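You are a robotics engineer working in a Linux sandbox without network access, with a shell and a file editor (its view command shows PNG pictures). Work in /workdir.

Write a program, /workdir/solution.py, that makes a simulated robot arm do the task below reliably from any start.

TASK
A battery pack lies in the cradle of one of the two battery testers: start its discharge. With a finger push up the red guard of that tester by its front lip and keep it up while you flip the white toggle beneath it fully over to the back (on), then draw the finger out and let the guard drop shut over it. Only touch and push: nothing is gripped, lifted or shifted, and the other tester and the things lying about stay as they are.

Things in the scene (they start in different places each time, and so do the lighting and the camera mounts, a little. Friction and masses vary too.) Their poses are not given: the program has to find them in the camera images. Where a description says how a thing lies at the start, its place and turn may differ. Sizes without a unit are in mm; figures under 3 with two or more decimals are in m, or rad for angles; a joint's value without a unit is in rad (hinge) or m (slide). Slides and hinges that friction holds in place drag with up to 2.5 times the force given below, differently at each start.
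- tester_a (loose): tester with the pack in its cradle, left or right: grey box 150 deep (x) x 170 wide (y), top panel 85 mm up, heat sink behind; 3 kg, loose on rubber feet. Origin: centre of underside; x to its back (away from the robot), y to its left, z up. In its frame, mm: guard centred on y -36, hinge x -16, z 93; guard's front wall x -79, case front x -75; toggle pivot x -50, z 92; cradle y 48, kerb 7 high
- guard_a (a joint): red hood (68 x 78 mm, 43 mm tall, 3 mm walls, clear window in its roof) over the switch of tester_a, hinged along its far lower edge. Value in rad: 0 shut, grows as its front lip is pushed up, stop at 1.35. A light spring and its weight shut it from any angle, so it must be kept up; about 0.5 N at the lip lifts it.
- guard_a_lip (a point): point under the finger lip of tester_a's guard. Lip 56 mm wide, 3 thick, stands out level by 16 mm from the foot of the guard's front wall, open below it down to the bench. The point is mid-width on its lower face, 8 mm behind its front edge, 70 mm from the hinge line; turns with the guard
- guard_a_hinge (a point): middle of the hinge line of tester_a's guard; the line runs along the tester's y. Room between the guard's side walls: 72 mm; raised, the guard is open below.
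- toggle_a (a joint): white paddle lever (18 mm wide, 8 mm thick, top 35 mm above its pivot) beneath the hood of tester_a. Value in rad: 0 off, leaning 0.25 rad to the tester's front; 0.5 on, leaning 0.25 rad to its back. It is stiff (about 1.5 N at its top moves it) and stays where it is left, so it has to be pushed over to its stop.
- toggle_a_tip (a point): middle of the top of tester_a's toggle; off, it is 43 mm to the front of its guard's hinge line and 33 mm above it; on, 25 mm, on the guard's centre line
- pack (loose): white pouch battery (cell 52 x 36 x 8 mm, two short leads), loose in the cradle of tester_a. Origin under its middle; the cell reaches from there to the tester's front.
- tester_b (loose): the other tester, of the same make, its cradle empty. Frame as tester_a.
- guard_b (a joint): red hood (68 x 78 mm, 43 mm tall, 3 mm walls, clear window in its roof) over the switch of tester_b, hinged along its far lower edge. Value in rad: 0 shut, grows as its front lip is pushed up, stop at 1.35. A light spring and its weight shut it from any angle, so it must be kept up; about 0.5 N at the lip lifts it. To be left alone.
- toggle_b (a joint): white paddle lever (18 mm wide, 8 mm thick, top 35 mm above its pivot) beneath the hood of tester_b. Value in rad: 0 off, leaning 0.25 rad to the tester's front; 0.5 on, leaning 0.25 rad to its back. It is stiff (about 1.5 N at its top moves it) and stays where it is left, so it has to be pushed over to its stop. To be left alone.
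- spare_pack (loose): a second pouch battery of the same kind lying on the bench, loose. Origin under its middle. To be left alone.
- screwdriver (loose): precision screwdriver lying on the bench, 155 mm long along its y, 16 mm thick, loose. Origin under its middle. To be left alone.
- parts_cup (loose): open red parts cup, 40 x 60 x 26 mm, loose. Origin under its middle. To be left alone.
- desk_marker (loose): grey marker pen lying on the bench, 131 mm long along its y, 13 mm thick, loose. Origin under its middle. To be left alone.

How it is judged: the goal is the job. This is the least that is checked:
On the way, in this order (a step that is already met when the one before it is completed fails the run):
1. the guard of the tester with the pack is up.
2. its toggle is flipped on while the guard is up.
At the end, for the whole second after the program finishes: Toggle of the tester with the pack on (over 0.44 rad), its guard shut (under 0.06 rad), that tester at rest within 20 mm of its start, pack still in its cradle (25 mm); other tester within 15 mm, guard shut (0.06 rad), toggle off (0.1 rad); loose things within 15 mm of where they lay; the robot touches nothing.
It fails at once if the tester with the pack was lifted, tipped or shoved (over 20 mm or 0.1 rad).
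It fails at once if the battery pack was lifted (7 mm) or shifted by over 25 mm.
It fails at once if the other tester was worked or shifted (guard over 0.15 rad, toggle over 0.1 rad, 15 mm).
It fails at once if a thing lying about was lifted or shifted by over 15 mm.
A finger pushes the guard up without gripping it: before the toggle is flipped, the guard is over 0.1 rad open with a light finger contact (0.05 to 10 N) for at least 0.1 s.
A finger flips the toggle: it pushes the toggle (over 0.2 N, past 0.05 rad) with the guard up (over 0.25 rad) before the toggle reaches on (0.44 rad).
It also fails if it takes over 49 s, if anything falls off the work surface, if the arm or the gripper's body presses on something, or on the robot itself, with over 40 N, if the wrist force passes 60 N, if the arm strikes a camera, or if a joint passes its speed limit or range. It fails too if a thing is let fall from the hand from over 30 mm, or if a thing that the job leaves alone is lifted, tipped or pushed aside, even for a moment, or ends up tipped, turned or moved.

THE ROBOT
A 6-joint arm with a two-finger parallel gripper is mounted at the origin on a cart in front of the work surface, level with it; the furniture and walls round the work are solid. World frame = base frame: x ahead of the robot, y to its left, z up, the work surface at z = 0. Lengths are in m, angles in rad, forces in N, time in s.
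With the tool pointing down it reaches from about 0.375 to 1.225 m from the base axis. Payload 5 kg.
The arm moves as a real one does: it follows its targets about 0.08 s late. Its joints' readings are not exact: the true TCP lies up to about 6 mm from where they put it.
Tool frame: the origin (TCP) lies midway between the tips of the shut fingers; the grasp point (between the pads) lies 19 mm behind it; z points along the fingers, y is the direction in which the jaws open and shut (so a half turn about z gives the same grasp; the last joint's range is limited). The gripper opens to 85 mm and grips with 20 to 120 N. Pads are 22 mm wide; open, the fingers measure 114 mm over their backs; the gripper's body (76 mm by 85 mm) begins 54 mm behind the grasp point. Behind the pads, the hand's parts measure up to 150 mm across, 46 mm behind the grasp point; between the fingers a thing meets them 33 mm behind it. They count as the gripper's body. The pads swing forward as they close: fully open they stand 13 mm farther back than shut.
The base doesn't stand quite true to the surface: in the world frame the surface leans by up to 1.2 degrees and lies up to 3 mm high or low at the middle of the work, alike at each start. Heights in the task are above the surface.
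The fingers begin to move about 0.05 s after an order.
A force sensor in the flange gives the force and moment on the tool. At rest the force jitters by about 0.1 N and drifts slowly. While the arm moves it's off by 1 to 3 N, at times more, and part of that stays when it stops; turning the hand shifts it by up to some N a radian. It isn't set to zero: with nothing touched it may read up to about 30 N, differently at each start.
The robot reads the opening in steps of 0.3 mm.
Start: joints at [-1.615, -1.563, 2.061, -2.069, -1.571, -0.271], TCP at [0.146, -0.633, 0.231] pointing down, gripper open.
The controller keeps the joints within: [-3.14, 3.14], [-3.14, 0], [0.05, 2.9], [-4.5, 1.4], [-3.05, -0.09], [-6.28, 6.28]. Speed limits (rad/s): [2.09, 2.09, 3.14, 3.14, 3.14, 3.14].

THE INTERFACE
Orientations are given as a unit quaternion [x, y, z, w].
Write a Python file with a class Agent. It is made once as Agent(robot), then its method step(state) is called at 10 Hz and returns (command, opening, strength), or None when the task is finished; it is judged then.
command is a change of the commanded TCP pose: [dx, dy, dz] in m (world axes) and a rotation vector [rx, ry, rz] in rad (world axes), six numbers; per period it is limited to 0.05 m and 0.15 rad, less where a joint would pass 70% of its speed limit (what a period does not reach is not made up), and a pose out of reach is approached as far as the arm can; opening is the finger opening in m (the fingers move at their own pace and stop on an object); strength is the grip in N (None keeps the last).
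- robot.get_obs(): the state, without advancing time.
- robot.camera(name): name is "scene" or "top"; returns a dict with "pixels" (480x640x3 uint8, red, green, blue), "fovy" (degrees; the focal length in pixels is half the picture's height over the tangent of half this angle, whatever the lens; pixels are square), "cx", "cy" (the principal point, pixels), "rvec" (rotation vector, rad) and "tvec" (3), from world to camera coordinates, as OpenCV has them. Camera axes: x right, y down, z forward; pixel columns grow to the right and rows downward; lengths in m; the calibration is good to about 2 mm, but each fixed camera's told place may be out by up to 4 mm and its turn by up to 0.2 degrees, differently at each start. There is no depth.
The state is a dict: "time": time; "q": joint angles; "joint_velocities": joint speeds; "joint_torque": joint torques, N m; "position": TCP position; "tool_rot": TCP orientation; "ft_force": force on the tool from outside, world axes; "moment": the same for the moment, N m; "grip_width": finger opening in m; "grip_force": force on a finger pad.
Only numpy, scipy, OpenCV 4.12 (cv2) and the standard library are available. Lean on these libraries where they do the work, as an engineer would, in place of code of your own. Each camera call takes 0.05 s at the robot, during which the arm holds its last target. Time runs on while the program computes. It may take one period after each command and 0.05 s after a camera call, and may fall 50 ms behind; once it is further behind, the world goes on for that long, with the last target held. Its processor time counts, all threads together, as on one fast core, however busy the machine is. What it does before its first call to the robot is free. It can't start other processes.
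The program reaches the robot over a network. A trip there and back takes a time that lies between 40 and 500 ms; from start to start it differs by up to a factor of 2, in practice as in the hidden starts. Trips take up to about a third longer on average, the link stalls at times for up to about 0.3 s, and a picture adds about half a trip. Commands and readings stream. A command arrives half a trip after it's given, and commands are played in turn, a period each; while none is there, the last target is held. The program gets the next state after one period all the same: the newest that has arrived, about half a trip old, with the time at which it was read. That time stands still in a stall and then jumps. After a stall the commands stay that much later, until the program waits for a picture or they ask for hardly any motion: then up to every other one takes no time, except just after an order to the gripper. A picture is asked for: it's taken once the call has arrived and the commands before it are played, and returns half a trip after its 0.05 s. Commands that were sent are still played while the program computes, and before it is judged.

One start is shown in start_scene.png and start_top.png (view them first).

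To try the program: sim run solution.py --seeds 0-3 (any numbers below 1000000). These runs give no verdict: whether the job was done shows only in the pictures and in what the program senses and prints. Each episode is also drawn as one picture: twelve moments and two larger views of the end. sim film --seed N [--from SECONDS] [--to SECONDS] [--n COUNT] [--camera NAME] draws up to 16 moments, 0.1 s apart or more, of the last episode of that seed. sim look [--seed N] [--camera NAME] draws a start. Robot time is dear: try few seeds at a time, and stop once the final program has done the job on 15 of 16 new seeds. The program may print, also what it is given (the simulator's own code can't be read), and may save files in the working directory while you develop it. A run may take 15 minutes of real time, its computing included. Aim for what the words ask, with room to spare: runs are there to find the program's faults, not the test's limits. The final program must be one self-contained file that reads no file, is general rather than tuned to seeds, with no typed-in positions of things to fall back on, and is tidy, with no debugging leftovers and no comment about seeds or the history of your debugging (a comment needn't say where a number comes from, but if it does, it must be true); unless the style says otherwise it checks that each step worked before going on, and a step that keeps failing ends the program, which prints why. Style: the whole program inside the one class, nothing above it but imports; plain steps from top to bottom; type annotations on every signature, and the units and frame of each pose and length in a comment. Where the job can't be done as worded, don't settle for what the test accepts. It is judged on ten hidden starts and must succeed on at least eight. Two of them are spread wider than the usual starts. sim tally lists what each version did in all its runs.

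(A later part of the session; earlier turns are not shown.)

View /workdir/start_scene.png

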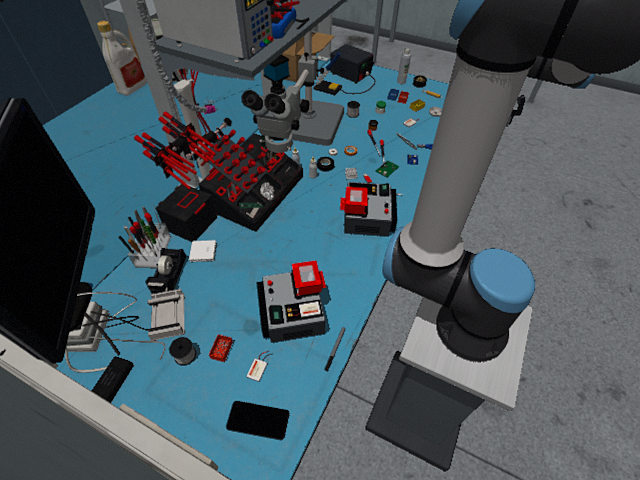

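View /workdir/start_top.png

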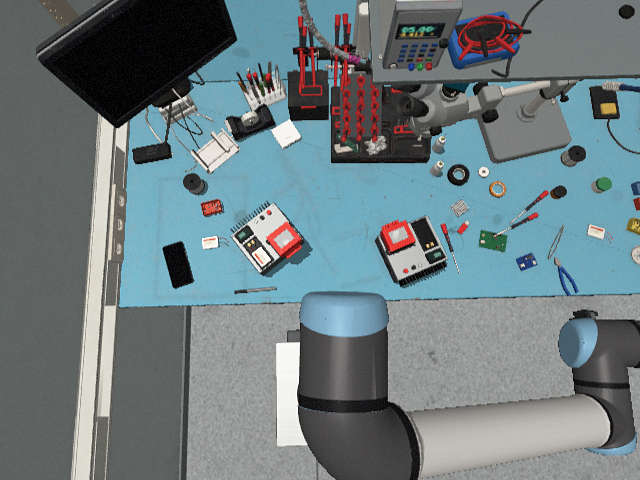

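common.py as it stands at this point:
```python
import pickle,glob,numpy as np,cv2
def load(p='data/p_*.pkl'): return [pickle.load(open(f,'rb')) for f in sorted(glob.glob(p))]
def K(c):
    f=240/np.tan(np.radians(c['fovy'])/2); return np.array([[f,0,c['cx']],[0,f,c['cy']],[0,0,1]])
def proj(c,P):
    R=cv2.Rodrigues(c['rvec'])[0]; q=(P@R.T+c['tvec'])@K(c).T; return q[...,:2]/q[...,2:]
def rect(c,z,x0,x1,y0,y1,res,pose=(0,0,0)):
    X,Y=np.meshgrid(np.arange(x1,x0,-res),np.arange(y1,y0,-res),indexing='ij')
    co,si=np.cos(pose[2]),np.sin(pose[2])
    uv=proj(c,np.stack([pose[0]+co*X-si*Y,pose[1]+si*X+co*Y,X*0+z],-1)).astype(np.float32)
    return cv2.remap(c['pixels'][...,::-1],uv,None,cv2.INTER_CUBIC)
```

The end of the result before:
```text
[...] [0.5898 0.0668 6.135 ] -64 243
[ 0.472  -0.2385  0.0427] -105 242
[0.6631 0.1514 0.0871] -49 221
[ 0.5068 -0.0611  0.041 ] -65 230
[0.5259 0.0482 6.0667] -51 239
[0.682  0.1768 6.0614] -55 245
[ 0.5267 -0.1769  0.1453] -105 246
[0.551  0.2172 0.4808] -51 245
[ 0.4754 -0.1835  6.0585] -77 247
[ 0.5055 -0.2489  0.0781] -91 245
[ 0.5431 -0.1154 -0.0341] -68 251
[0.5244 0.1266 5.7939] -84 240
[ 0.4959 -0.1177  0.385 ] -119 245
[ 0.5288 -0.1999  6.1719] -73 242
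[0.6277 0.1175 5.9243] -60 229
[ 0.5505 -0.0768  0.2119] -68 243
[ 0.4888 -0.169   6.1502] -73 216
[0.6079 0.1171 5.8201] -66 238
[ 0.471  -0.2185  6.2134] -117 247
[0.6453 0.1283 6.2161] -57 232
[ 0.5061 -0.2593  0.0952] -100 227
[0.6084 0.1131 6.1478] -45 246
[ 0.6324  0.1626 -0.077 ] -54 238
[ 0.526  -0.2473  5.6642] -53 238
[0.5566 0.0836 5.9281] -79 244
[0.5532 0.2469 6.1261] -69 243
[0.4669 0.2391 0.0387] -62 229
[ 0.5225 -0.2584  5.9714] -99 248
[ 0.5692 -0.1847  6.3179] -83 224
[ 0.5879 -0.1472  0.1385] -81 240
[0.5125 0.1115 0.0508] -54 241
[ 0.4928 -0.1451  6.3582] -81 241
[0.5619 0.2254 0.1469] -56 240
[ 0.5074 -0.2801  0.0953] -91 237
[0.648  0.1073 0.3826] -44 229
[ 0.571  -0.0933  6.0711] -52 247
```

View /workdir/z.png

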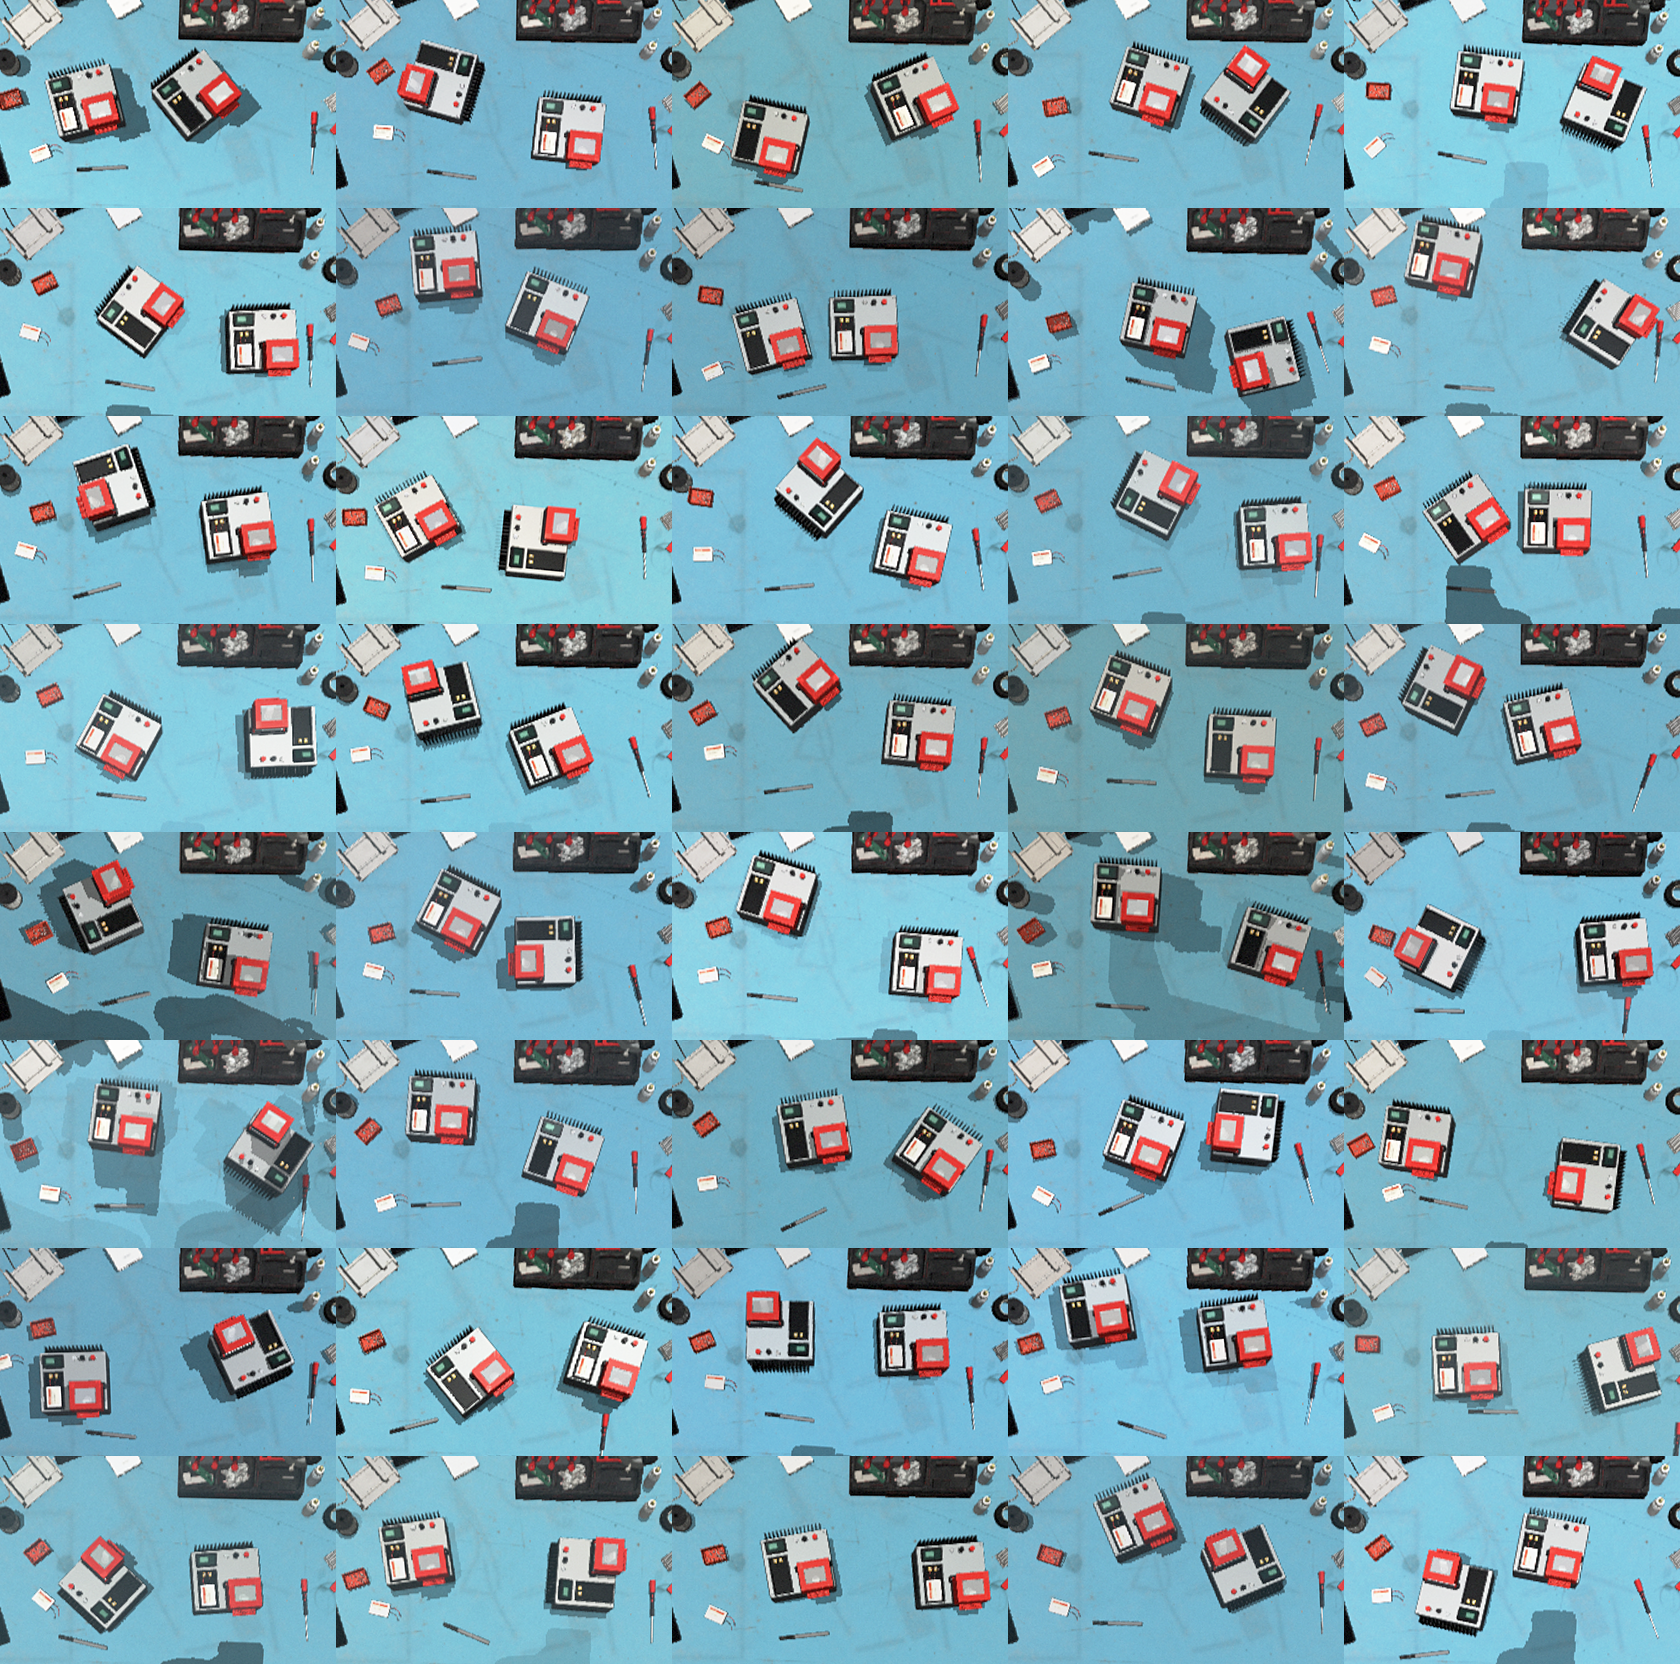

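```bash
cd /workdir; python3 lay.py | awk '$NF>150' | tr -d '[]' > poses.txt; cat > kin.py <<'E'
from common import *
from scipy.spatial.transform import Rotation as Rot
def arm(p,z):
    c=p-.289*z;r=np.hypot(*c[:2])
    if r<.2: return 0,0,0
    q1=np.arctan2(c[1],c[0])-np.arcsin(.174/r);e=np.array([np.cos(q1),np.sin(q1),0]);m=np.array([-e[1],e[0],0])
    a=np.cross(z,m);a/=np.linalg.norm(a);w=c-.12*a
    d=np.hypot(w@e,w[2]-.181);return d,q1,np.arccos((d*d-.6127**2-.5716**2)/(2*.6127*.5716))
if __name__=='__main__':
  log,pics=load('data/e1_*')[-1]
  for l in log[::60]: print(np.round(arm(l['position'],Rot.from_quat(l['tool_rot']).as_matrix()[:,2]),3),l['q'][[0,2]].round(3))
  P=np.loadtxt('poses.txt')[:,:3].tolist()+[[.44,.2,.5],[.44,-.1,-.3],[.44,.1,0],[.44,-.2,-.5],[.46,-.05,0],[.5,.2,.6]]
  for x,y,a in sorted(P):
    Rz=Rot.from_rotvec([0,0,a]);o=[]
    for b in (-30,-15,0,15,30):
        best=0
        for al in range(5,61,1):
            z=(Rz*Rot.from_euler('YX',[-al,b],degrees=True)).apply([0,0,-1])
            if arm(Rz.apply([-.105,-.036,.06])+[x,y,0],z)[0]>.22: best=al
            else: break
        o.append(best)
    print(round(x,3),round(y,3),round((a+3.14)%6.283-3.14,2),o)
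E
python3 kin.py
```

```text
[ 0.609 -1.615  2.062] [-1.615  2.061]
[ 0.763 -1.017  1.744] [-1.019  1.744]
[ 0.687 -1.317  1.906] [-1.322  1.906]
[ 0.309 -1.104  2.619] [-1.106  2.618]
[ 0.312 -1.086  2.612] [-1.087  2.612]
[ 0.325 -1.024  2.589] [-1.025  2.589]
0.44 -0.2 -0.5 [10, 8, 9, 12, 20]
0.44 -0.1 -0.3 [0, 0, 0, 8, 16]
0.44 0.1 0.0 [10, 5, 0, 0, 8]
0.44 0.2 0.5 [5, 6, 10, 17, 32]
0.46 -0.05 0.0 [0, 0, 7, 16, 32]
0.467 0.239 0.04 [60, 26, 16, 10, 8]
0.471 -0.218 -0.07 [6, 12, 23, 45, 60]
0.472 -0.238 0.04 [6, 16, 33, 60, 60]
0.475 -0.183 -0.22 [9, 11, 15, 24, 46]
0.477 -0.163 -0.11 [6, 9, 16, 28, 60]
0.489 -0.169 -0.13 [9, 12, 18, 28, 60]
0.493 -0.145 0.08 [5, 11, 22, 43, 60]
0.496 -0.118 0.39 [0, 14, 40, 60, 60]
0.5 0.2 0.6 [13, 16, 22, 33, 60]
0.505 -0.249 0.08 [15, 25, 45, 60, 60]
0.506 -0.259 0.1 [17, 28, 52, 60, 60]
0.507 -0.061 0.04 [9, 11, 16, 25, 49]
0.507 -0.28 0.1 [20, 32, 60, 60, 60]
0.512 0.112 0.05 [24, 17, 14, 15, 20]
0.522 -0.258 -0.31 [26, 24, 28, 36, 60]
0.524 0.127 -0.49 [60, 60, 29, 11, 0]
0.526 0.048 -0.22 [34, 21, 15, 13, 13]
0.526 -0.247 -0.62 [60, 29, 24, 23, 27]
0.527 -0.177 0.15 [14, 22, 36, 60, 60]
0.529 -0.2 -0.11 [19, 21, 27, 41, 60]
0.543 -0.115 -0.03 [18, 19, 23, 33, 60]
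0.549 0.213 0.25 [49, 29, 25, 26, 32]
0.55 -0.077 0.21 [15, 20, 29, 52, 60]
0.551 0.217 0.48 [31, 26, 28, 35, 59]
0.553 0.247 -0.16 [60, 60, 45, 25, 16]
0.557 0.084 -0.35 [60, 45, 25, 16, 11]
0.562 0.225 0.15 [60, 38, 29, 26, 28]
0.562 -0.188 0.41 [28, 51, 60, 60, 60]
0.569 -0.185 0.03 [27, 29, 38, 60, 60]
0.571 -0.093 -0.21 [33, 25, 24, 26, 35]
0.588 -0.147 0.14 [29, 32, 42, 60, 60]
0.59 0.067 -0.15 [60, 35, 27, 24, 25]
0.591 0.068 -0.31 [60, 60, 30, 22, 19]
0.608 0.117 -0.46 [60, 60, 60, 31, 18]
0.608 0.113 -0.14 [60, 60, 33, 28, 27]
0.628 0.117 -0.36 [60, 60, 60, 34, 25]
0.632 0.163 -0.08 [60, 60, 47, 36, 34]
0.645 0.128 -0.07 [60, 60, 45, 38, 38]
0.648 0.107 0.38 [60, 45, 48, 60, 60]
0.663 0.151 0.09 [60, 60, 60, 48, 55]
0.682 0.177 -0.22 [60, 60, 60, 60, 60]
```

```bash
cd /workdir; cat > vis.py <<'E'
from common import *
import itertools,time
from scipy.optimize import minimize
from scipy.spatial.transform import Rotation as Rot
BOX=dict(sink=[75,95,-70,70,8,75],case=[-75,75,-85,85,0,84],panel=[-73,73,-83,83,85,85],disp=[35,69,21,75,85,87],crad=[-68,26,24,72,85,90],pack=[-62,-10,30,66,90,96],
 lip=[-95,-79,-64,-8,90,93],hood=[-79,-11,-75,3,90,133],win=[-64,-26,-61,-11,133,133])
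C=np.array(list(itertools.product((0,1),(2,3),(4,5))))
FACES=[[0,1,3,2],[4,6,7,5],[0,4,5,1],[2,3,7,6],[0,2,6,4],[1,5,7,3]]
S=3
def paint(c,corners,o,shape):
    lab=np.zeros(shape,np.uint8)
    px=(proj(c,corners)-o+.5)*S-.5
    for i,b in enumerate(px):
        for j,f in enumerate(FACES):
            q=b[f];a,d=q[2]-q[0],q[3]-q[1]
            if a[0]*d[1]-a[1]*d[0]<0: cv2.fillConvexPoly(lab,np.round(q*16).astype(np.int32),1+6*i+j,cv2.LINE_4,4)
    return lab
def place(B,p,z=0): return Rot.from_rotvec([0,0,p[2]]).apply((np.array(list(B.values()),float)[:,C]/1e3).reshape(-1,3)).reshape(-1,8,3)+[p[0],p[1],z]
class Patch:
    def __init__(s,c,cor):
        px=proj(c,cor).reshape(-1,2);s.o=np.floor(px.min(0)-5).astype(int);e=np.ceil(px.max(0)+5).astype(int);s.c=c
        s.im=cv2.resize(c['pixels'][s.o[1]:e[1],s.o[0]:e[0]],None,fx=S,fy=S)
        s.m=cv2.dilate(paint(c,cor,s.o,s.im.shape[:2]),np.ones((8*S,8*S)))>0
        s.v=np.sqrt(s.im[s.m].astype(float)).T.copy()
    def cost(s,cor):
        l=paint(s.c,cor,s.o,s.m.shape)[s.m].astype(np.intp);n=np.bincount(l)+1e-9
        return 1-(sum((np.bincount(l,v)**2/n).sum() for v in s.v)-s.v.mean(1)@s.v.sum(1))/(s.v.var(1).sum()*len(l))
def fit(c,B,p):
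    P=Patch(c,place(B,p));sc=np.array([.004,.004,.04])
    r=minimize(lambda x:P.cost(place(B,p+x*sc)),np.zeros(3),method='Nelder-Mead',options=dict(initial_simplex=np.r_[np.zeros((1,3)),np.eye(3)],xatol=.04,fatol=1))
    return p+r.x*sc,r.fun,r.nfev
if __name__=='__main__':
    from multiprocessing import Pool
    cv2.setNumThreads(1)
    D=load();P0=np.loadtxt('poses.txt')[:,:3]
    def one(a):
        i,B=a;t=fit(D[i]['top'],B,P0[i]);s=fit(D[i]['scene'],B,t[0]);return t,s
    def ev(a):
        i,B,pp=a;return sum(Patch(D[i][n],place(BOX,p)).cost(place(B,p)) for n,p in zip(('top','scene'),pp))
    B={k:list(v) for k,v in BOX.items()}
    with Pool(4) as pool:
      for it in range(3):
        t0=time.time();R=pool.map(one,[(i,B) for i in range(40)]);print('time',(time.time()-t0)/10)
        d=np.array([s[0]-t[0] for t,s in R]);print((d.mean(0)*1e3).round(1),(d.std(0)*1e3).round(1),np.mean([[t[1],s[1],t[2]] for t,s in R],0))
        E=lambda B:np.mean(pool.map(ev,[(i,B,(R[i][0][0],R[i][1][0])) for i in range(40)]))
        e=E(B)
        for k in B:
            for j in range(6):
                if k=='case' or (k in('panel','win') and j==4) or (k in ('disp','crad','pack') and j==4): continue
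                for st in (1,-1):
                    while True:
                        B2={a:list(b) for a,b in B.items()};B2[k][j]+=st
                        if k in('panel','win') and j==5:B2[k][4]+=st
                        e2=E(B2)
                        if e2<e-1e-5:B,e=B2,e2
                        else:break
        print(B,e)
    pickle.dump((B,R),open('fit.pkl','wb'))
E
OMP_NUM_THREADS=1 OPENBLAS_NUM_THREADS=1 python3 vis.py
```

```text
time 0.10468363761901855
[-0.1 -1.1  7.2] [4.2 5.  8.7] [ 0.29198069  0.27559934 45.1       ]
{'sink': [75, 91, -72, 71, 14, 74], 'case': [-75, 75, -85, 85, 0, 84], 'panel': [-71, 72, -82, 82, 85, 85], 'disp': [35, 70, 21, 73, 85, 91], 'crad': [-68, 25, 24, 72, 85, 90], 'pack': [-63, -12, 32, 66, 90, 96], 'lip': [-92, -80, -64, -9, 84, 94], 'hood': [-78, -10, -75, 6, 86, 134], 'win': [-63, -26, -61, -11, 134, 134]} 0.48450148314875807
time 0.10037603378295898
[ 0.  -0.9  1.5] [4.2 4.9 5.3] [ 0.24734142  0.22605322 44.625     ]
{'sink': [75, 91, -72, 71, 14, 74], 'case': [-75, 75, -85, 85, 0, 84], 'panel': [-70, 72, -82, 82, 85, 85], 'disp': [34, 69, 22, 74, 85, 92], 'crad': [-68, 25, 24, 72, 85, 90], 'pack': [-63, -12, 32, 66, 90, 96], 'lip': [-92, -79, -64, -8, 84, 95], 'hood': [-77, -10, -75, 5, 84, 134], 'win': [-63, -26, -61, -11, 134, 134]} 0.4695824686642502
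time 0.1032482624053955
[ 0.1 -0.8  2.7] [4.2 5.  5.9] [ 0.24161705  0.22423997 44.925     ]
{'sink': [75, 91, -72, 71, 14, 74], 'case': [-75, 75, -85, 85, 0, 84], 'panel': [-70, 72, -82, 82, 85, 85], 'disp': [34, 68, 22, 74, 85, 93], 'crad': [-68, 25, 24, 72, 85, 90], 'pack': [-63, -12, 32, 66, 90, 95], 'lip': [-92, -78, -64, -8, 84, 95], 'hood': [-77, -10, -75, 5, 84, 134], 'win': [-63, -26, -61, -11, 134, 134]} 0.46793671917961477
```

```bash
cd /workdir; cat > solution.py <<'E'
import itertools
from typing import Any, Iterator

import cv2
import numpy as np
from scipy.optimize import minimize
from scipy.spatial.transform import Rotation


class Agent:
    """Starts the discharge on the battery tester that holds the pack.

    The shut fingers serve as one finger. Its flat side lifts the guard's lip. It then makes a
    quarter turn, so that the lip can slide up its sloping back (the flat side ends in a ledge),
    pushes the toggle to its stop, and lowers the guard on the way out.

    Units: m, rad, N and s, unless a comment says otherwise. Frames:
      world   the robot's base: x ahead, y left, z up
      tester  origin under the middle of the case: x to its back, y to its left, z up
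      tool    origin at the TCP: z along the fingers, y the way the jaws open
    A pose is a position and a Rotation. The steps are generators that yield one command a period.
    """

    PERIOD = 0.1  # s
    CAMERAS = ("top", "scene")

    # Boxes that the pictures are matched against: x, y and z ranges in mm.
    # Tester frame, in the order in which they cover one another when seen from above.
    TESTER_BOXES = (
        (75, 90, -71, 71, 14, 74),  # heat sink
        (-75, 75, -85, 85, 0, 84),  # case
        (-71, 71, -82, 82, 85, 85),  # panel
        (33, 67, 22, 74, 85, 92),  # display
        (-69, 24, 24, 72, 85, 90),  # cradle
        (-64, -13, 31, 65, 90, 95),  # pack
        (-93, -79, -64, -8, 88, 94),  # guard: lip
        (-78, -11, -75, 3, 87, 134),  # guard: hood
        (-64, -27, -61, -11, 134, 134),  # guard: window
    )
    # Tool frame, fingers shut.
    FINGER_BOXES = (
        (-7.5, 7.5, -14.5, -7.5, -45, -7),  # back of one finger
        (-7.5, 7.5, 7.5, 14.5, -45, -7),  # back of the other
        (-11, 11, -7.5, 7.5, -37.5, 0),  # the two light pads
        (-18, 18, -14.5, 14.5, -100, -39),  # inner links
    )
    SUBPIXELS = 3  # the matching is done on pictures enlarged this many times

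    # Tester frame, m.
    ROOF = np.array([-0.045, -0.036, 0.134])  # middle of the shut guard's roof
    HINGE = np.array([-0.016, -0.036, 0.093])  # middle of the guard's hinge line
    LIP = np.array([-0.0945, -0.036, 0.090])  # lower front edge of the shut guard's lip
    TOGGLE_OFF = np.array([-0.061, -0.036, 0.118])  # where the finger meets the toggle
    TOGGLE_ON = np.array([-0.0475, -0.036, 0.118])  # where it leaves it, at the stop

    # The arm, m: TCP to wrist centre, wrist centre to the forearm's end, the wrist centre's
    # offset from the arm's plane, and the shoulder's height.
    TOOL_LENGTH, WRIST_LINK, WRIST_OFFSET, SHOULDER_HEIGHT = 0.289, 0.120, 0.174, 0.181
    MIN_FOLD = 0.22  # m, least distance kept between the shoulder and the forearm's end

    class Failure(Exception):
        """A step that did not work; the text says why."""

    def __init__(self, robot: Any) -> None:
        self.robot = robot
        self.state: dict[str, Any] = {}
        self.position = np.zeros(3)  # commanded TCP pose, world frame
        self.rotation = Rotation.identity()
        self.origin = np.zeros(3)  # the loaded tester's pose, world frame
        self.heading = Rotation.identity()
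        self.arm_error = np.zeros(3)  # TCP as the cameras see it less TCP as read, world frame
        self.commands = self.run()

    def step(self, state: dict[str, Any]) -> tuple[np.ndarray, float, float] | None:
        self.state = state
        try:
            command = next(self.commands, None)
        except self.Failure as failure:
            print(f"Stopped: {failure}")
            return None
        return None if command is None else (command, 0.0, 20.0)

    # ---------------------------------------------------------------- the job

    def run(self) -> Iterator[np.ndarray]:
        self.position = np.array(self.state["position"])
        self.rotation = Rotation.from_quat(self.state["tool_rot"])

        # 1. Find the testers and choose how to hold the hand.
        pictures = self.take_pictures()
        other_origin = self.find_testers(pictures)
        lift_tilt, push_tilt, roll = self.choose_tilts(other_origin)

        # 2. Show the fingers to the cameras, so that hand and tester are measured alike.
        yield from self.measure_arm_error(pictures, lift_tilt, roll)

        # 3. Push the guard up by its lip.
        yield from self.lift_guard(pictures, lift_tilt, roll)

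        # 4. Push the toggle over to its stop while the guard rests on the finger.
        yield from self.flip_toggle(push_tilt, roll)

        # 5. Draw the finger out, so that the guard sinks and drops shut.
        yield from self.draw_out(push_tilt, roll)
        if self.guard_angle(self.take_pictures()) > 0.1:
            raise self.Failure("the guard did not drop shut")
        print("Done: the toggle is on and the guard is shut.")

    def measure_arm_error(self, pictures: list[dict], tilt: float, roll: float) -> Iterator[np.ndarray]:
        """Holds the fingers nearly level above the work and finds them in both pictures."""
        point, hand = self.lip_pose(0.0, 0.0, tilt, roll)
        wrist = self.wrist_centre(*self.to_world(point, hand))  # world frame
        wrist[0], wrist[2] = min(wrist[0], 0.30), 0.40
        along = np.array([np.sin(1.2), 0.0, -np.cos(1.2)])  # world frame, the way the fingers point
        position = wrist + self.TOOL_LENGTH * along
        rays = [self.camera_place(picture) - position for picture in pictures]
        facing = sum(ray / np.linalg.norm(ray) for ray in rays)
        rotation = Rotation.align_vectors([along, facing], [[0, 0, 1], [1, 0, 0]], [np.inf, 1])[0]
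        yield from self.swing(position, rotation)

        shape = rotation.apply(self.corners(self.FINGER_BOXES))  # world axes, about the TCP
        for _ in range(2):
            pictures = self.take_pictures()
            seen = [self.find_fingers(picture, shape) for picture in pictures]
            tcp, gap = self.triangulate(pictures, seen)
            self.arm_error = tcp - self.position
            if gap < 0.02 and np.linalg.norm(self.arm_error) < 0.03:
                return
        raise self.Failure("the cameras do not show the fingers where the arm puts them")

    def lift_guard(self, pictures: list[dict], tilt: float, roll: float) -> Iterator[np.ndarray]:
        """Goes under the lip and follows it up along its arc; after a miss, once more, deeper."""
        for deeper in (0.0, 0.003):  # m along the tester's x
            shift = np.array([deeper, 0.0, 0.0])
            point, hand = self.lip_pose(0.0, 0.018, tilt, roll)
            under = point + shift + [0.0, 0.0, -0.008]
            yield from self.swing(*self.to_world(under + [-0.035, 0.0, 0.10], hand))
            yield from self.move([under + [-0.030, 0.0, 0.0]], hand, 0.10)
            yield from self.move([under], hand, 0.03)
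            arc = [self.lip_pose(angle, depth, tilt, roll)[0] + shift
                   for angle, depth in np.linspace((0.0, 0.018), (0.7, 0.013), 8)]
            yield from self.move(arc, hand, 0.03)
            if self.guard_angle(self.take_pictures()) > 0.4:
                return
            yield from self.move([arc[-1] + [-0.05, 0.0, 0.0]], hand, 0.05)
        raise self.Failure("the finger did not lift the guard")

    def flip_toggle(self, tilt: float, roll: float) -> Iterator[np.ndarray]:
        """Turns the finger's back to the lip and pushes along the tester's x until the stop is felt."""
        off, hand = self.push_pose(self.TOGGLE_OFF, tilt, roll)
        on, _ = self.push_pose(self.TOGGLE_ON, tilt, roll)
        yield from self.move([off + [-0.009, 0.0, 0.0]], hand, 0.03)

        back = self.heading.apply([1.0, 0.0, 0.0])  # world frame, the way of the push
        stop = self.to_world(on, hand)[0]  # world frame, TCP when the toggle should be at its stop
        rest = np.array(self.state["ft_force"])
        drag = 0.0  # N, the most it took to move the toggle over the first part of its way
        while True:
            force = (rest - self.state["ft_force"]) @ back
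            past = (self.state["position"] - stop) @ back  # m beyond the expected stop, as read
            ordered = (self.position - stop) @ back  # the same, as commanded
            if past < -0.005:
                drag = max(drag, force)
            if force > min(drag + 4.0, 12.0) or past > 0.007:
                break
            speed = 0.008 if ordered < -0.006 else 0.002
            held = ordered > -0.005 and ordered - past > 0.001  # let the readings catch up
            yield self.command(self.position + back * (0.0 if held else speed * self.PERIOD), self.rotation)
        yield self.command(self.position - 0.003 * back, self.rotation)
        self.report = (drag, force, past)

    def draw_out(self, tilt: float, roll: float) -> Iterator[np.ndarray]:
        """Backs out and down until the lip slips off the fingertip, then rises clear."""
        off, hand = self.push_pose(self.TOGGLE_OFF, tilt, roll)
        way = off + np.array([[-0.012, 0.0, 0.0], [-0.030, 0.0, -0.018], [-0.050, 0.0, -0.024]])
        yield from self.move(list(way), hand, 0.03)
        yield from self.move([way[-1] + [-0.01, 0.0, 0.12]], hand, 0.12)

    # ---------------------------------------------------------------- poses of the hand

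    def hand(self, tilt: float, roll: float, twist: float) -> Rotation:
        """Tool orientation, tester frame: from straight down with its flat side to the guard, the
        tip is tilted to the back, rolled to the left, and the fingers are twisted about their axis."""
        return Rotation.from_euler("YXZ", [-tilt, np.pi + roll, twist])

    def lip_pose(self, angle: float, depth: float, tilt: float, roll: float) -> tuple[np.ndarray, Rotation]:
        """TCP pose, tester frame, that holds the guard at `angle` with the lip's edge on the
        finger's flat side, `depth` (m) above the tip."""
        lip = self.HINGE + Rotation.from_euler("y", angle).apply(self.LIP - self.HINGE)
        return lip - Rotation.from_euler("y", -tilt).apply([0.011, 0.0, depth]), self.hand(tilt, roll, 0.0)

    def push_pose(self, point: np.ndarray, tilt: float, roll: float) -> tuple[np.ndarray, Rotation]:
        """TCP pose, tester frame, with the leading edge of the twisted fingertip at `point`."""
        hand = self.hand(tilt, roll, -np.pi / 2)
        edge = np.array([-0.016 * np.sin(roll), 0.008, 0.0])  # tool frame, towards its lower end
        return point - hand.apply(edge), hand

    def to_world(self, point: np.ndarray, hand: Rotation) -> tuple[np.ndarray, Rotation]:
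        """The pose to command (world frame) for a TCP pose in the tester frame."""
        return self.origin + self.heading.apply(point) - self.arm_error, self.heading * hand

    def wrist_centre(self, position: np.ndarray, rotation: Rotation) -> np.ndarray:
        """Where the last two joint axes meet for a TCP pose, all in the world frame."""
        return position - rotation.apply([0.0, 0.0, self.TOOL_LENGTH])

    def fold(self, position: np.ndarray, rotation: Rotation) -> float:
        """Distance (m) from the shoulder to the forearm's end for a TCP pose in the world frame."""
        wrist = self.wrist_centre(position, rotation)
        radius = np.hypot(wrist[0], wrist[1])
        if radius < 1.3 * self.WRIST_OFFSET:
            return 0.0
        base = Rotation.from_euler("z", np.arctan2(wrist[1], wrist[0]) - np.arcsin(self.WRIST_OFFSET / radius))
        link = np.cross(position - wrist, base.apply([0.0, 1.0, 0.0]))
        end = base.inv().apply(wrist - self.WRIST_LINK * link / np.linalg.norm(link))
        return float(np.hypot(end[0], end[2] - self.SHOULDER_HEIGHT))

    def choose_tilts(self, other_origin: np.ndarray) -> tuple[float, float, float]:
        """Tilt for the lift, tilt for the push, and roll. A tilted hand brings the wrist close
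        to the arm's base; rolling it sideways makes room for more tilt."""
        choices = []
        for roll in np.radians([0, 10, -10, 20, -20, 30, -30, 40, -40]):
            lift = push = 0.0
            for tilt in np.radians(np.arange(15, 46, 2.5)):
                point, hand = self.lip_pose(0.0, 0.018, tilt, roll)
                if self.is_free(point + [-0.030, 0.0, -0.008], hand, other_origin):
                    lift = min(tilt, np.radians(37.5))
                point, hand = self.push_pose(self.TOGGLE_OFF, tilt, roll)
                if self.is_free(point + [-0.050, 0.0, -0.024], hand, other_origin):
                    push = tilt
            if lift and push:
                choices.append((lift + 0.5 * push - 0.4 * abs(roll), lift, push, roll))
        if not choices:
            raise self.Failure("the arm has no room to get a finger under the guard's lip")
        return max(choices)[1:]

    def is_free(self, point: np.ndarray, hand: Rotation, other_origin: np.ndarray) -> bool:
        """Whether a TCP pose (tester frame) keeps the arm unfolded and the knuckles off the other
        tester (world frame), taken as a cylinder of radius 0.135 m and height 0.15 m."""
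        position, rotation = self.to_world(point, hand)
        knuckles = position + rotation.apply([[0.0, 0.068, -0.085], [0.0, -0.068, -0.085]]) - other_origin
        inside = (np.hypot(knuckles[:, 0], knuckles[:, 1]) < 0.135) & (knuckles[:, 2] < 0.15)
        return not inside.any() and self.fold(position, rotation) > self.MIN_FOLD

    # ---------------------------------------------------------------- motion

    def command(self, position: np.ndarray, rotation: Rotation) -> np.ndarray:
        """The command that takes the target to this TCP pose (world frame)."""
        change = np.r_[position - self.position, (rotation * self.rotation.inv()).as_rotvec()]
        self.position, self.rotation = position, rotation
        return change

    def ramp(self, seconds: float) -> np.ndarray:
        """The share of a motion done after each period, starting and ending softly."""
        periods = int(seconds / self.PERIOD) + 4
        return (1.0 - np.cos(np.linspace(0.0, np.pi, periods + 1)[1:])) / 2.0

    def swing(self, position: np.ndarray, rotation: Rotation) -> Iterator[np.ndarray]:
        """Moves through free space to a TCP pose (world frame), the wrist going round the base."""
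        ends = np.array([self.wrist_centre(self.position, self.rotation), self.wrist_centre(position, rotation)])
        polar = np.c_[np.hypot(ends[:, 0], ends[:, 1]), np.arctan2(ends[:, 1], ends[:, 0]), ends[:, 2]]
        start, turn = self.rotation, (rotation * self.rotation.inv()).as_rotvec()
        seconds = max(np.linalg.norm(ends[1] - ends[0]) / 0.25, np.linalg.norm(turn) / 0.65,
                      abs(polar[1, 1] - polar[0, 1]) / 0.5)
        for share in self.ramp(seconds):
            radius, azimuth, height = polar[0] + share * (polar[1] - polar[0])
            wrist = np.array([radius * np.cos(azimuth), radius * np.sin(azimuth), height])
            turned = Rotation.from_rotvec(share * turn) * start
            yield self.command(wrist + turned.apply([0.0, 0.0, self.TOOL_LENGTH]), turned)
        yield from self.arrive()

    def move(self, points: list[np.ndarray], hand: Rotation, speed: float) -> Iterator[np.ndarray]:
        """Moves the TCP through points at a mean speed (m/s) while it turns to `hand` (tester frame)."""
        path = np.array([self.position] + [self.to_world(point, hand)[0] for point in points])
        lengths = np.r_[0.0, np.cumsum(np.linalg.norm(np.diff(path, axis=0), axis=1))]
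        start, turn = self.rotation, (self.heading * hand * self.rotation.inv()).as_rotvec()
        for share in self.ramp(max(lengths[-1] / speed, np.linalg.norm(turn) / 0.8)):
            position = np.array([np.interp(share * lengths[-1], lengths, axis) for axis in path.T])
            yield self.command(position, Rotation.from_rotvec(share * turn) * start)
        yield from self.arrive()

    def arrive(self) -> Iterator[np.ndarray]:
        """Waits until the readings show the arm at its target."""
        for _ in range(25):
            turn = Rotation.from_quat(self.state["tool_rot"]) * self.rotation.inv()
            if np.linalg.norm(self.state["position"] - self.position) < 0.0004 and turn.magnitude() < 0.004:
                return
            yield np.zeros(6)
        raise self.Failure("the arm did not reach its target")

    # ---------------------------------------------------------------- vision

    def take_pictures(self) -> list[dict]:
        return [self.robot.camera(name) for name in self.CAMERAS]

    def find_testers(self, pictures: list[dict]) -> np.ndarray:
        """Sets the pose of the tester with the pack; returns the other's origin (world frame)."""
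        top, scene = pictures
        shape = self.corners(self.TESTER_BOXES) - self.ROOF  # tester axes, about the roof's middle
        testers = []
        for roof in self.find_roofs(top):
            patch = self.patch(top, roof, 0.17)
            yaw = min(np.linspace(-np.pi, np.pi, 24, endpoint=False),
                      key=lambda turn: self.misfit(patch, self.turned(shape, turn) + roof))
            roof, yaw = self.fit_tester(top, shape, roof, yaw)
            testers.append((self.pack_brightness(top, roof, yaw), roof, yaw))
        (empty, other_roof, other_yaw), (loaded, roof, yaw) = sorted(testers, key=lambda tester: tester[0])
        if not empty < 0.6 < loaded:
            raise self.Failure("the pictures do not show one tester with a pack and one without")

        scene_roof, scene_yaw = self.fit_tester(scene, shape, roof, yaw)
        roof, gap = self.triangulate(pictures, [roof, scene_roof])
        if gap > 0.02 or abs(scene_yaw - yaw) > 0.06:
            raise self.Failure("the two cameras disagree on where the tester stands")
        self.heading = Rotation.from_euler("z", (yaw + scene_yaw) / 2.0)
        self.origin = roof - self.heading.apply(self.ROOF)
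        return other_roof - self.turned(self.ROOF, other_yaw)

    def find_roofs(self, picture: dict) -> list[np.ndarray]:
        """The middles (world frame) of the two best red frames round a window, at roof height."""
        cell = 0.003  # m
        grid = np.stack(np.meshgrid(np.arange(0.25, 0.85, cell), np.arange(-0.5, 0.5, cell), self.ROOF[2]), -1)[:, :, 0]
        pixels = self.project(picture, grid).astype(np.float32)
        red = cv2.remap(self.red_mask(picture).astype(np.float32), pixels, None, cv2.INTER_LINEAR)
        radius = cell * np.hypot(*np.mgrid[-12:13, -12:13])
        frame, window = (radius > 0.026) & (radius < 0.036), radius < 0.014
        score = cv2.filter2D(red, -1, frame / frame.sum() - window / window.sum())
        roofs = []
        for _ in range(2):
            best = np.unravel_index(score.argmax(), score.shape)
            if score[best] < 0.4:
                raise self.Failure("the top picture does not show two red guards")
            roofs.append(grid[best])
            score[np.linalg.norm(grid - grid[best], axis=-1) < 0.07] = 0.0
        return roofs

    def fit_tester(self, picture: dict, shape: np.ndarray, roof: np.ndarray, yaw: float) -> tuple[np.ndarray, float]:
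        """Refines a tester's roof middle (world frame, its height kept) and yaw in one picture."""
        patch = self.patch(picture, roof + self.turned([0.045, 0.036, -0.05], yaw), 0.125)
        x, y, yaw = self.minimum(
            lambda pose: self.misfit(patch, self.turned(shape, pose[2]) + [pose[0], pose[1], roof[2]]),
            np.array([roof[0], roof[1], yaw]), np.array([0.005, 0.005, 0.06]))
        return np.array([x, y, roof[2]]), yaw

    def pack_brightness(self, picture: dict, roof: np.ndarray, yaw: float) -> float:
        """Brightness of the pack's place in the cradle, as a share of the bare panel's."""
        spread = np.mgrid[-0.012:0.012:5j, -0.008:0.008:5j, 0:1].reshape(3, -1).T
        levels = []
        for middle in ([-0.038, 0.048, 0.092], [0.030, -0.030, 0.085]):  # tester frame: pack, panel
            columns, rows = self.project(picture, roof + self.turned(spread + middle - self.ROOF, yaw)).round().astype(int).T
            levels.append(np.median(picture["pixels"][rows, columns]))
        return levels[0] / levels[1]

    def find_fingers(self, picture: dict, shape: np.ndarray) -> np.ndarray:
        """The TCP (world frame, its height kept) at which the fingers best match one picture."""
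        boxes = shape.reshape(-1, 8, 3)
        distances = np.linalg.norm(boxes.mean(axis=1) + self.position - self.camera_place(picture), axis=1)
        shape = boxes[np.argsort(-distances)].reshape(-1, 3)
        pads = self.position + self.rotation.apply([0.0, 0.0, -0.019])
        patch = self.patch(picture, pads, 0.036)

        def cost(shift: np.ndarray) -> float:
            return self.misfit(patch, shape + self.position + np.r_[shift, 0.0])

        coarse = min(np.mgrid[-5:6, -5:6].reshape(2, -1).T * 0.004, key=cost)
        return self.position + np.r_[self.minimum(cost, coarse, np.full(2, 0.002)), 0.0]

    def guard_angle(self, pictures: list[dict]) -> float:
        """The opening angle at which the guard's outline best covers the red in the pictures."""
        guard = self.corners(self.TESTER_BOXES[-3:-1]) - self.HINGE  # tester axes, about the hinge
        angles = np.arange(0.0, 1.36, 0.05)
        scores = np.zeros(len(angles))
        for picture in pictures:
            red = self.red_mask(picture)
            for index, angle in enumerate(angles):
                points = self.origin + self.heading.apply(Rotation.from_euler("y", angle).apply(guard) + self.HINGE)
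                outline = np.zeros(red.shape, np.uint8)
                for box in self.project(picture, points).reshape(-1, 8, 2):
                    cv2.fillConvexPoly(outline, cv2.convexHull((16 * box).astype(np.int32)), 1, shift=4)
                scores[index] += (red[outline > 0] - 0.25).sum()
        return float(angles[scores.argmax()])

    def red_mask(self, picture: dict) -> np.ndarray:
        pixels = picture["pixels"]
        return (pixels[..., 0] > 1.6 * np.maximum(pixels[..., 1], pixels[..., 2])) & (pixels[..., 0] > 50)

    def patch(self, picture: dict, centre: np.ndarray, radius: float) -> dict:
        """The enlarged part of a picture that shows a ball (world frame, m), ready for matching."""
        half = int(radius * self.focal_length(picture) / np.linalg.norm(centre - self.camera_place(picture)))
        corner = self.project(picture, centre).round() - half
        size = 2 * half + 1
        pixels = cv2.getRectSubPix(picture["pixels"], (size, size), tuple(corner + half))
        pixels = cv2.resize(pixels, None, fx=self.SUBPIXELS, fy=self.SUBPIXELS)
        disc = np.hypot(*(np.indices(pixels.shape[:2]) - len(pixels) // 2)) < len(pixels) / 2
        colours = np.sqrt(pixels[disc].T.astype(float, order="C"))
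        colours -= colours.mean(axis=1, keepdims=True)
        return {"picture": picture, "corner": corner, "disc": disc, "colours": colours / np.linalg.norm(colours)}

    def misfit(self, patch: dict, corners: np.ndarray) -> float:
        """Draws boxes (corners in the world frame) over a patch, and returns the share of its colour
        variance that is left when every face, and the background, takes its own mean colour."""
        points = (self.project(patch["picture"], corners) - patch["corner"] + 0.5) * self.SUBPIXELS - 0.5
        sides = [[0, 1, 3, 2], [4, 6, 7, 5], [0, 4, 5, 1], [2, 3, 7, 6], [0, 2, 6, 4], [1, 5, 7, 3]]
        faces = (16 * points).round().astype(np.int32).reshape(-1, 8, 2)[:, sides].reshape(-1, 4, 2)
        labels = np.zeros(patch["disc"].shape, np.uint8)
        for label, face in enumerate(np.ascontiguousarray(faces), start=1):
            if cv2.contourArea(face, oriented=True) < 0:  # it faces the camera
                cv2.fillConvexPoly(labels, face, label, cv2.LINE_4, shift=4)
        labels = labels[patch["disc"]].astype(np.intp)
        areas = np.maximum(np.bincount(labels), 1)
        return 1.0 - sum((np.bincount(labels, channel) ** 2 / areas).sum() for channel in patch["colours"])

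    def minimum(self, cost: Any, start: np.ndarray, steps: np.ndarray) -> np.ndarray:
        """The local minimum of a cost near `start`; `steps` are the first steps to try."""
        simplex = np.vstack([np.zeros(len(start)), np.eye(len(start))])
        result = minimize(lambda offset: cost(start + offset * steps), simplex[0], method="Nelder-Mead",
                          options={"initial_simplex": simplex, "xatol": 0.03, "fatol": 1.0, "maxfev": 150})
        return start + result.x * steps

    def triangulate(self, pictures: list[dict], points: list[np.ndarray]) -> tuple[np.ndarray, float]:
        """Where the two cameras' rays through a point each (world frame) meet, and their gap (m)."""
        rays = [point - self.camera_place(picture) for picture, point in zip(pictures, points)]
        along = np.linalg.lstsq(np.c_[rays[0], -rays[1]], points[1] - points[0], rcond=None)[0]
        first, second = (point + share * ray for point, share, ray in zip(points, along, rays))
        return (first + second) / 2.0, float(np.linalg.norm(first - second))

    def project(self, picture: dict, points: np.ndarray) -> np.ndarray:
        """Pixel column and row of points in the world frame."""
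        seen = points @ cv2.Rodrigues(picture["rvec"])[0].T + picture["tvec"]
        return self.focal_length(picture) * seen[..., :2] / seen[..., 2:] + [picture["cx"], picture["cy"]]

    def focal_length(self, picture: dict) -> float:
        """In pixels."""
        return len(picture["pixels"]) / 2.0 / np.tan(np.radians(picture["fovy"]) / 2.0)

    def camera_place(self, picture: dict) -> np.ndarray:
        """World frame, m."""
        return -cv2.Rodrigues(picture["rvec"])[0].T @ picture["tvec"]

    def corners(self, boxes: tuple) -> np.ndarray:
        """The eight corners (m) of each box (ranges in mm), one after the other, in the boxes' frame."""
        picks = list(itertools.product((0, 1), (2, 3), (4, 5)))
        return np.array(boxes)[:, picks].reshape(-1, 3) / 1000.0

    def turned(self, points: np.ndarray, yaw: float) -> np.ndarray:
        """Points turned about z."""
        return Rotation.from_euler("z", yaw).apply(points)
E
cat > off.py <<'E'
from common import *
import time
from solution import Agent
from scipy.spatial.transform import Rotation as Rot
D=load();P0=np.loadtxt('poses.txt')[:,:3];O=[]
for d,p in zip(D,P0):
    a=Agent(None);pics=[d['top'],d['scene']];t=time.process_time()
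    try:
        o=a.find_testers(pics);t1=time.process_time();T=a.choose_tilts(o);t2=time.process_time();g=a.guard_angle(pics);t3=time.process_time()
        O.append(a.origin);print(a.origin.round(3),round(a.heading.as_rotvec()[2],2),((a.origin[:2]-p[:2])*1e3).round(),o.round(2),np.degrees(T).round(),g,np.round([t1-t,t2-t1,t3-t2],2))
    except a.Failure as e: print(p,e)
O=np.array(O);print(O[:,2].mean(),O[:,2].std())
a=Agent(None);print(a.hand(.6,.5,0).as_matrix().round(2),a.hand(.6,.5,-np.pi/2).as_matrix().round(2))
E
OMP_NUM_THREADS=1 OPENBLAS_NUM_THREADS=1 python3 off.py
```

```text
[ 0.551  0.212 -0.012] 0.25 [ 2. -1.] [ 0.57 -0.07  0.  ] [ 38.  45. -40.] 0.05 [0.2  0.02 0.01]
[ 0.479 -0.161  0.001] -0.11 [2. 2.] [0.6  0.16 0.  ] [38. 45. 30.] 0.0 [0.17 0.02 0.01]
[ 0.562 -0.184  0.002] 0.41 [0. 4.] [0.46 0.18 0.  ] [38. 45.  0.] 0.05 [0.17 0.02 0.01]
[ 0.588  0.066 -0.003] -0.31 [-2. -2.] [ 0.56 -0.18  0.  ] [ 38.  45. -20.] 0.05 [0.19 0.02 0.01]
[0.594 0.065 0.001] -0.14 [ 4. -2.] [ 0.54 -0.23  0.  ] [ 38.  45. -30.] 0.05 [0.18 0.02 0.01]
[ 0.475 -0.234  0.006] 0.03 [3. 4.] [0.55 0.07 0.  ] [38. 45. 10.] 0.05 [0.17 0.02 0.01]
[ 0.668  0.15  -0.004] 0.09 [ 5. -2.] [ 0.54 -0.11  0.  ] [38. 45.  0.] 0.05 [0.17 0.01 0.01]
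[ 0.505 -0.059 -0.002] 0.03 [-2.  3.] [0.49 0.17 0.  ] [38. 45. 30.] 0.05 [0.17 0.02 0.01]
[ 0.528  0.045 -0.001] -0.22 [ 2. -3.] [ 0.43 -0.22  0.  ] [ 38.  45. -40.] 0.05 [0.17 0.02 0.01]
[ 0.685  0.176 -0.004] -0.21 [ 3. -1.] [ 0.52 -0.25  0.  ] [38. 45.  0.] 0.05 [0.17 0.02 0.01]
[ 0.524 -0.176 -0.002] 0.14 [-2.  1.] [0.63 0.14 0.  ] [38. 45. 10.] 0.05 [0.17 0.02 0.01]
[ 0.555  0.221 -0.001] 0.51 [4. 3.] [ 0.49 -0.08  0.  ] [25. 30.  0.] 0.05 [0.19 0.01 0.01]
[ 0.475 -0.18   0.008] -0.22 [-0.  3.] [0.62 0.05 0.  ] [38. 45. 30.] 0.0 [0.15 0.02 0.01]
[ 0.503 -0.245  0.005] 0.06 [-3.  3.] [0.61 0.05 0.  ] [38. 45.  0.] 0.05 [0.17 0.02 0.01]
[ 0.545 -0.111  0.003] -0.02 [2. 4.] [0.55 0.12 0.  ] [38. 42. 20.] 0.05 [0.17 0.02 0.01]
[0.523 0.125 0.001] -0.5 [-1. -2.] [ 0.52 -0.29  0.  ] [ 38.  45. -10.] 0.0 [0.18 0.02 0.01]
[ 0.499 -0.117 -0.01 ] 0.38 [3. 0.] [0.62 0.16 0.  ] [35. 45.  0.] 0.05 [0.19 0.02 0.01]
[ 0.529 -0.197  0.006] -0.1 [-0.  2.] [0.66 0.11 0.  ] [38. 45. 20.] 0.05 [0.17 0.02 0.01]
[ 0.633  0.116 -0.003] -0.35 [ 5. -1.] [ 0.5  -0.16  0.  ] [38. 45.  0.] 0.1 [0.18 0.02 0.01]
[ 0.548 -0.074  0.008] 0.23 [-3.  3.] [0.64 0.18 0.  ] [38. 45. 10.] 0.05 [0.17 0.02 0.01]
[ 0.489 -0.167  0.003] -0.13 [0. 2.] [0.61 0.17 0.  ] [38. 45. 30.] 0.0 [0.17 0.02 0.01]
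[0.606 0.116 0.005] -0.47 [-2. -1.] [ 0.51 -0.1   0.  ] [38. 45.  0.] 0.0 [0.17 0.02 0.01]
[ 0.47  -0.218 -0.003] -0.08 [-1.  0.] [0.65 0.16 0.  ] [38. 45. 20.] 0.05 [0.17 0.02 0.01]
[ 0.647  0.128 -0.008] -0.06 [ 2. -1.] [ 0.52 -0.24  0.  ] [38. 40.  0.] 0.05 [0.18 0.02 0.01]
[ 0.505 -0.254  0.009] 0.08 [-1.  6.] [0.52 0.18 0.  ] [38. 45.  0.] 0.05 [0.18 0.02 0.01]
[ 0.609  0.11  -0.002] -0.13 [ 1. -3.] [ 0.52 -0.26  0.  ] [ 38.  45. -20.] 0.0 [0.17 0.02 0.01]
[ 0.638  0.162 -0.01 ] -0.06 [ 6. -1.] [ 0.52 -0.15  0.  ] [38. 42.  0.] 0.05 [0.17 0.02 0.01]
[ 0.528 -0.247 -0.006] -0.62 [2. 0.] [0.58 0.07 0.  ] [ 38.  38. -30.] 0.05 [0.17 0.02 0.01]
[ 0.556  0.082 -0.002] -0.35 [-1. -2.] [ 0.59 -0.17 -0.  ] [ 38.  45. -20.] 0.05 [0.17 0.02 0.01]
[0.556 0.245 0.007] -0.15 [ 3. -2.] [ 0.47 -0.19  0.  ] [38. 42.  0.] 0.1 [0.17 0.02 0.01]
[ 0.472  0.24  -0.007] 0.04 [5. 1.] [ 0.55 -0.21  0.  ] [ 38.  45. -30.] 0.1 [0.18 0.02 0.01]
[ 0.52  -0.254  0.01 ] -0.3 [-3.  4.] [0.49 0.09 0.  ] [38. 42. 20.] 0.0 [0.18 0.02 0.01]
[ 0.566 -0.18   0.012] 0.04 [-3.  4.] [0.6  0.15 0.  ] [38. 45. 10.] 0.05 [0.16 0.02 0.01]
[ 0.585 -0.145  0.005] 0.14 [-3.  2.] [0.65 0.2  0.  ] [38. 42.  0.] 0.05 [0.17 0.02 0.01]
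[ 0.517  0.116 -0.005] 0.05 [4. 5.] [ 0.5  -0.28  0.  ] [ 28.  30. -40.] 0.1 [0.17 0.02 0.01]
[ 0.49  -0.143  0.013] 0.07 [-2.  2.] [0.48 0.17 0.  ] [38. 45. 20.] 0.0 [0.16 0.02 0.01]
[ 0.568  0.225 -0.008] 0.15 [ 6. -0.] [ 0.51 -0.2   0.  ] [ 38.  40. -20.] 0.05 [0.19 0.02 0.01]
[ 0.505 -0.277  0.007] 0.08 [-3.  3.] [0.53 0.11 0.  ] [38. 45.  0.] 0.05 [0.17 0.02 0.01]
[0.646 0.104 0.007] 0.4 [-2. -4.] [ 0.53 -0.17  0.  ] [ 38.  40. -20.] 0.0 [0.19 0.01 0.01]
[ 0.572 -0.096  0.005] -0.2 [ 1. -3.] [0.46 0.15 0.  ] [38. 45. 40.] 0.0 [0.16 0.02 0.01]
0.0008005269901903492 0.0063416804861411175
[[ 0.83  0.27  0.5 ]
 [ 0.   -0.88  0.48]
 [ 0.56 -0.4  -0.72]] [[-0.27  0.83  0.5 ]
 [ 0.88 -0.    0.48]
 [ 0.4   0.56 -0.72]]
```

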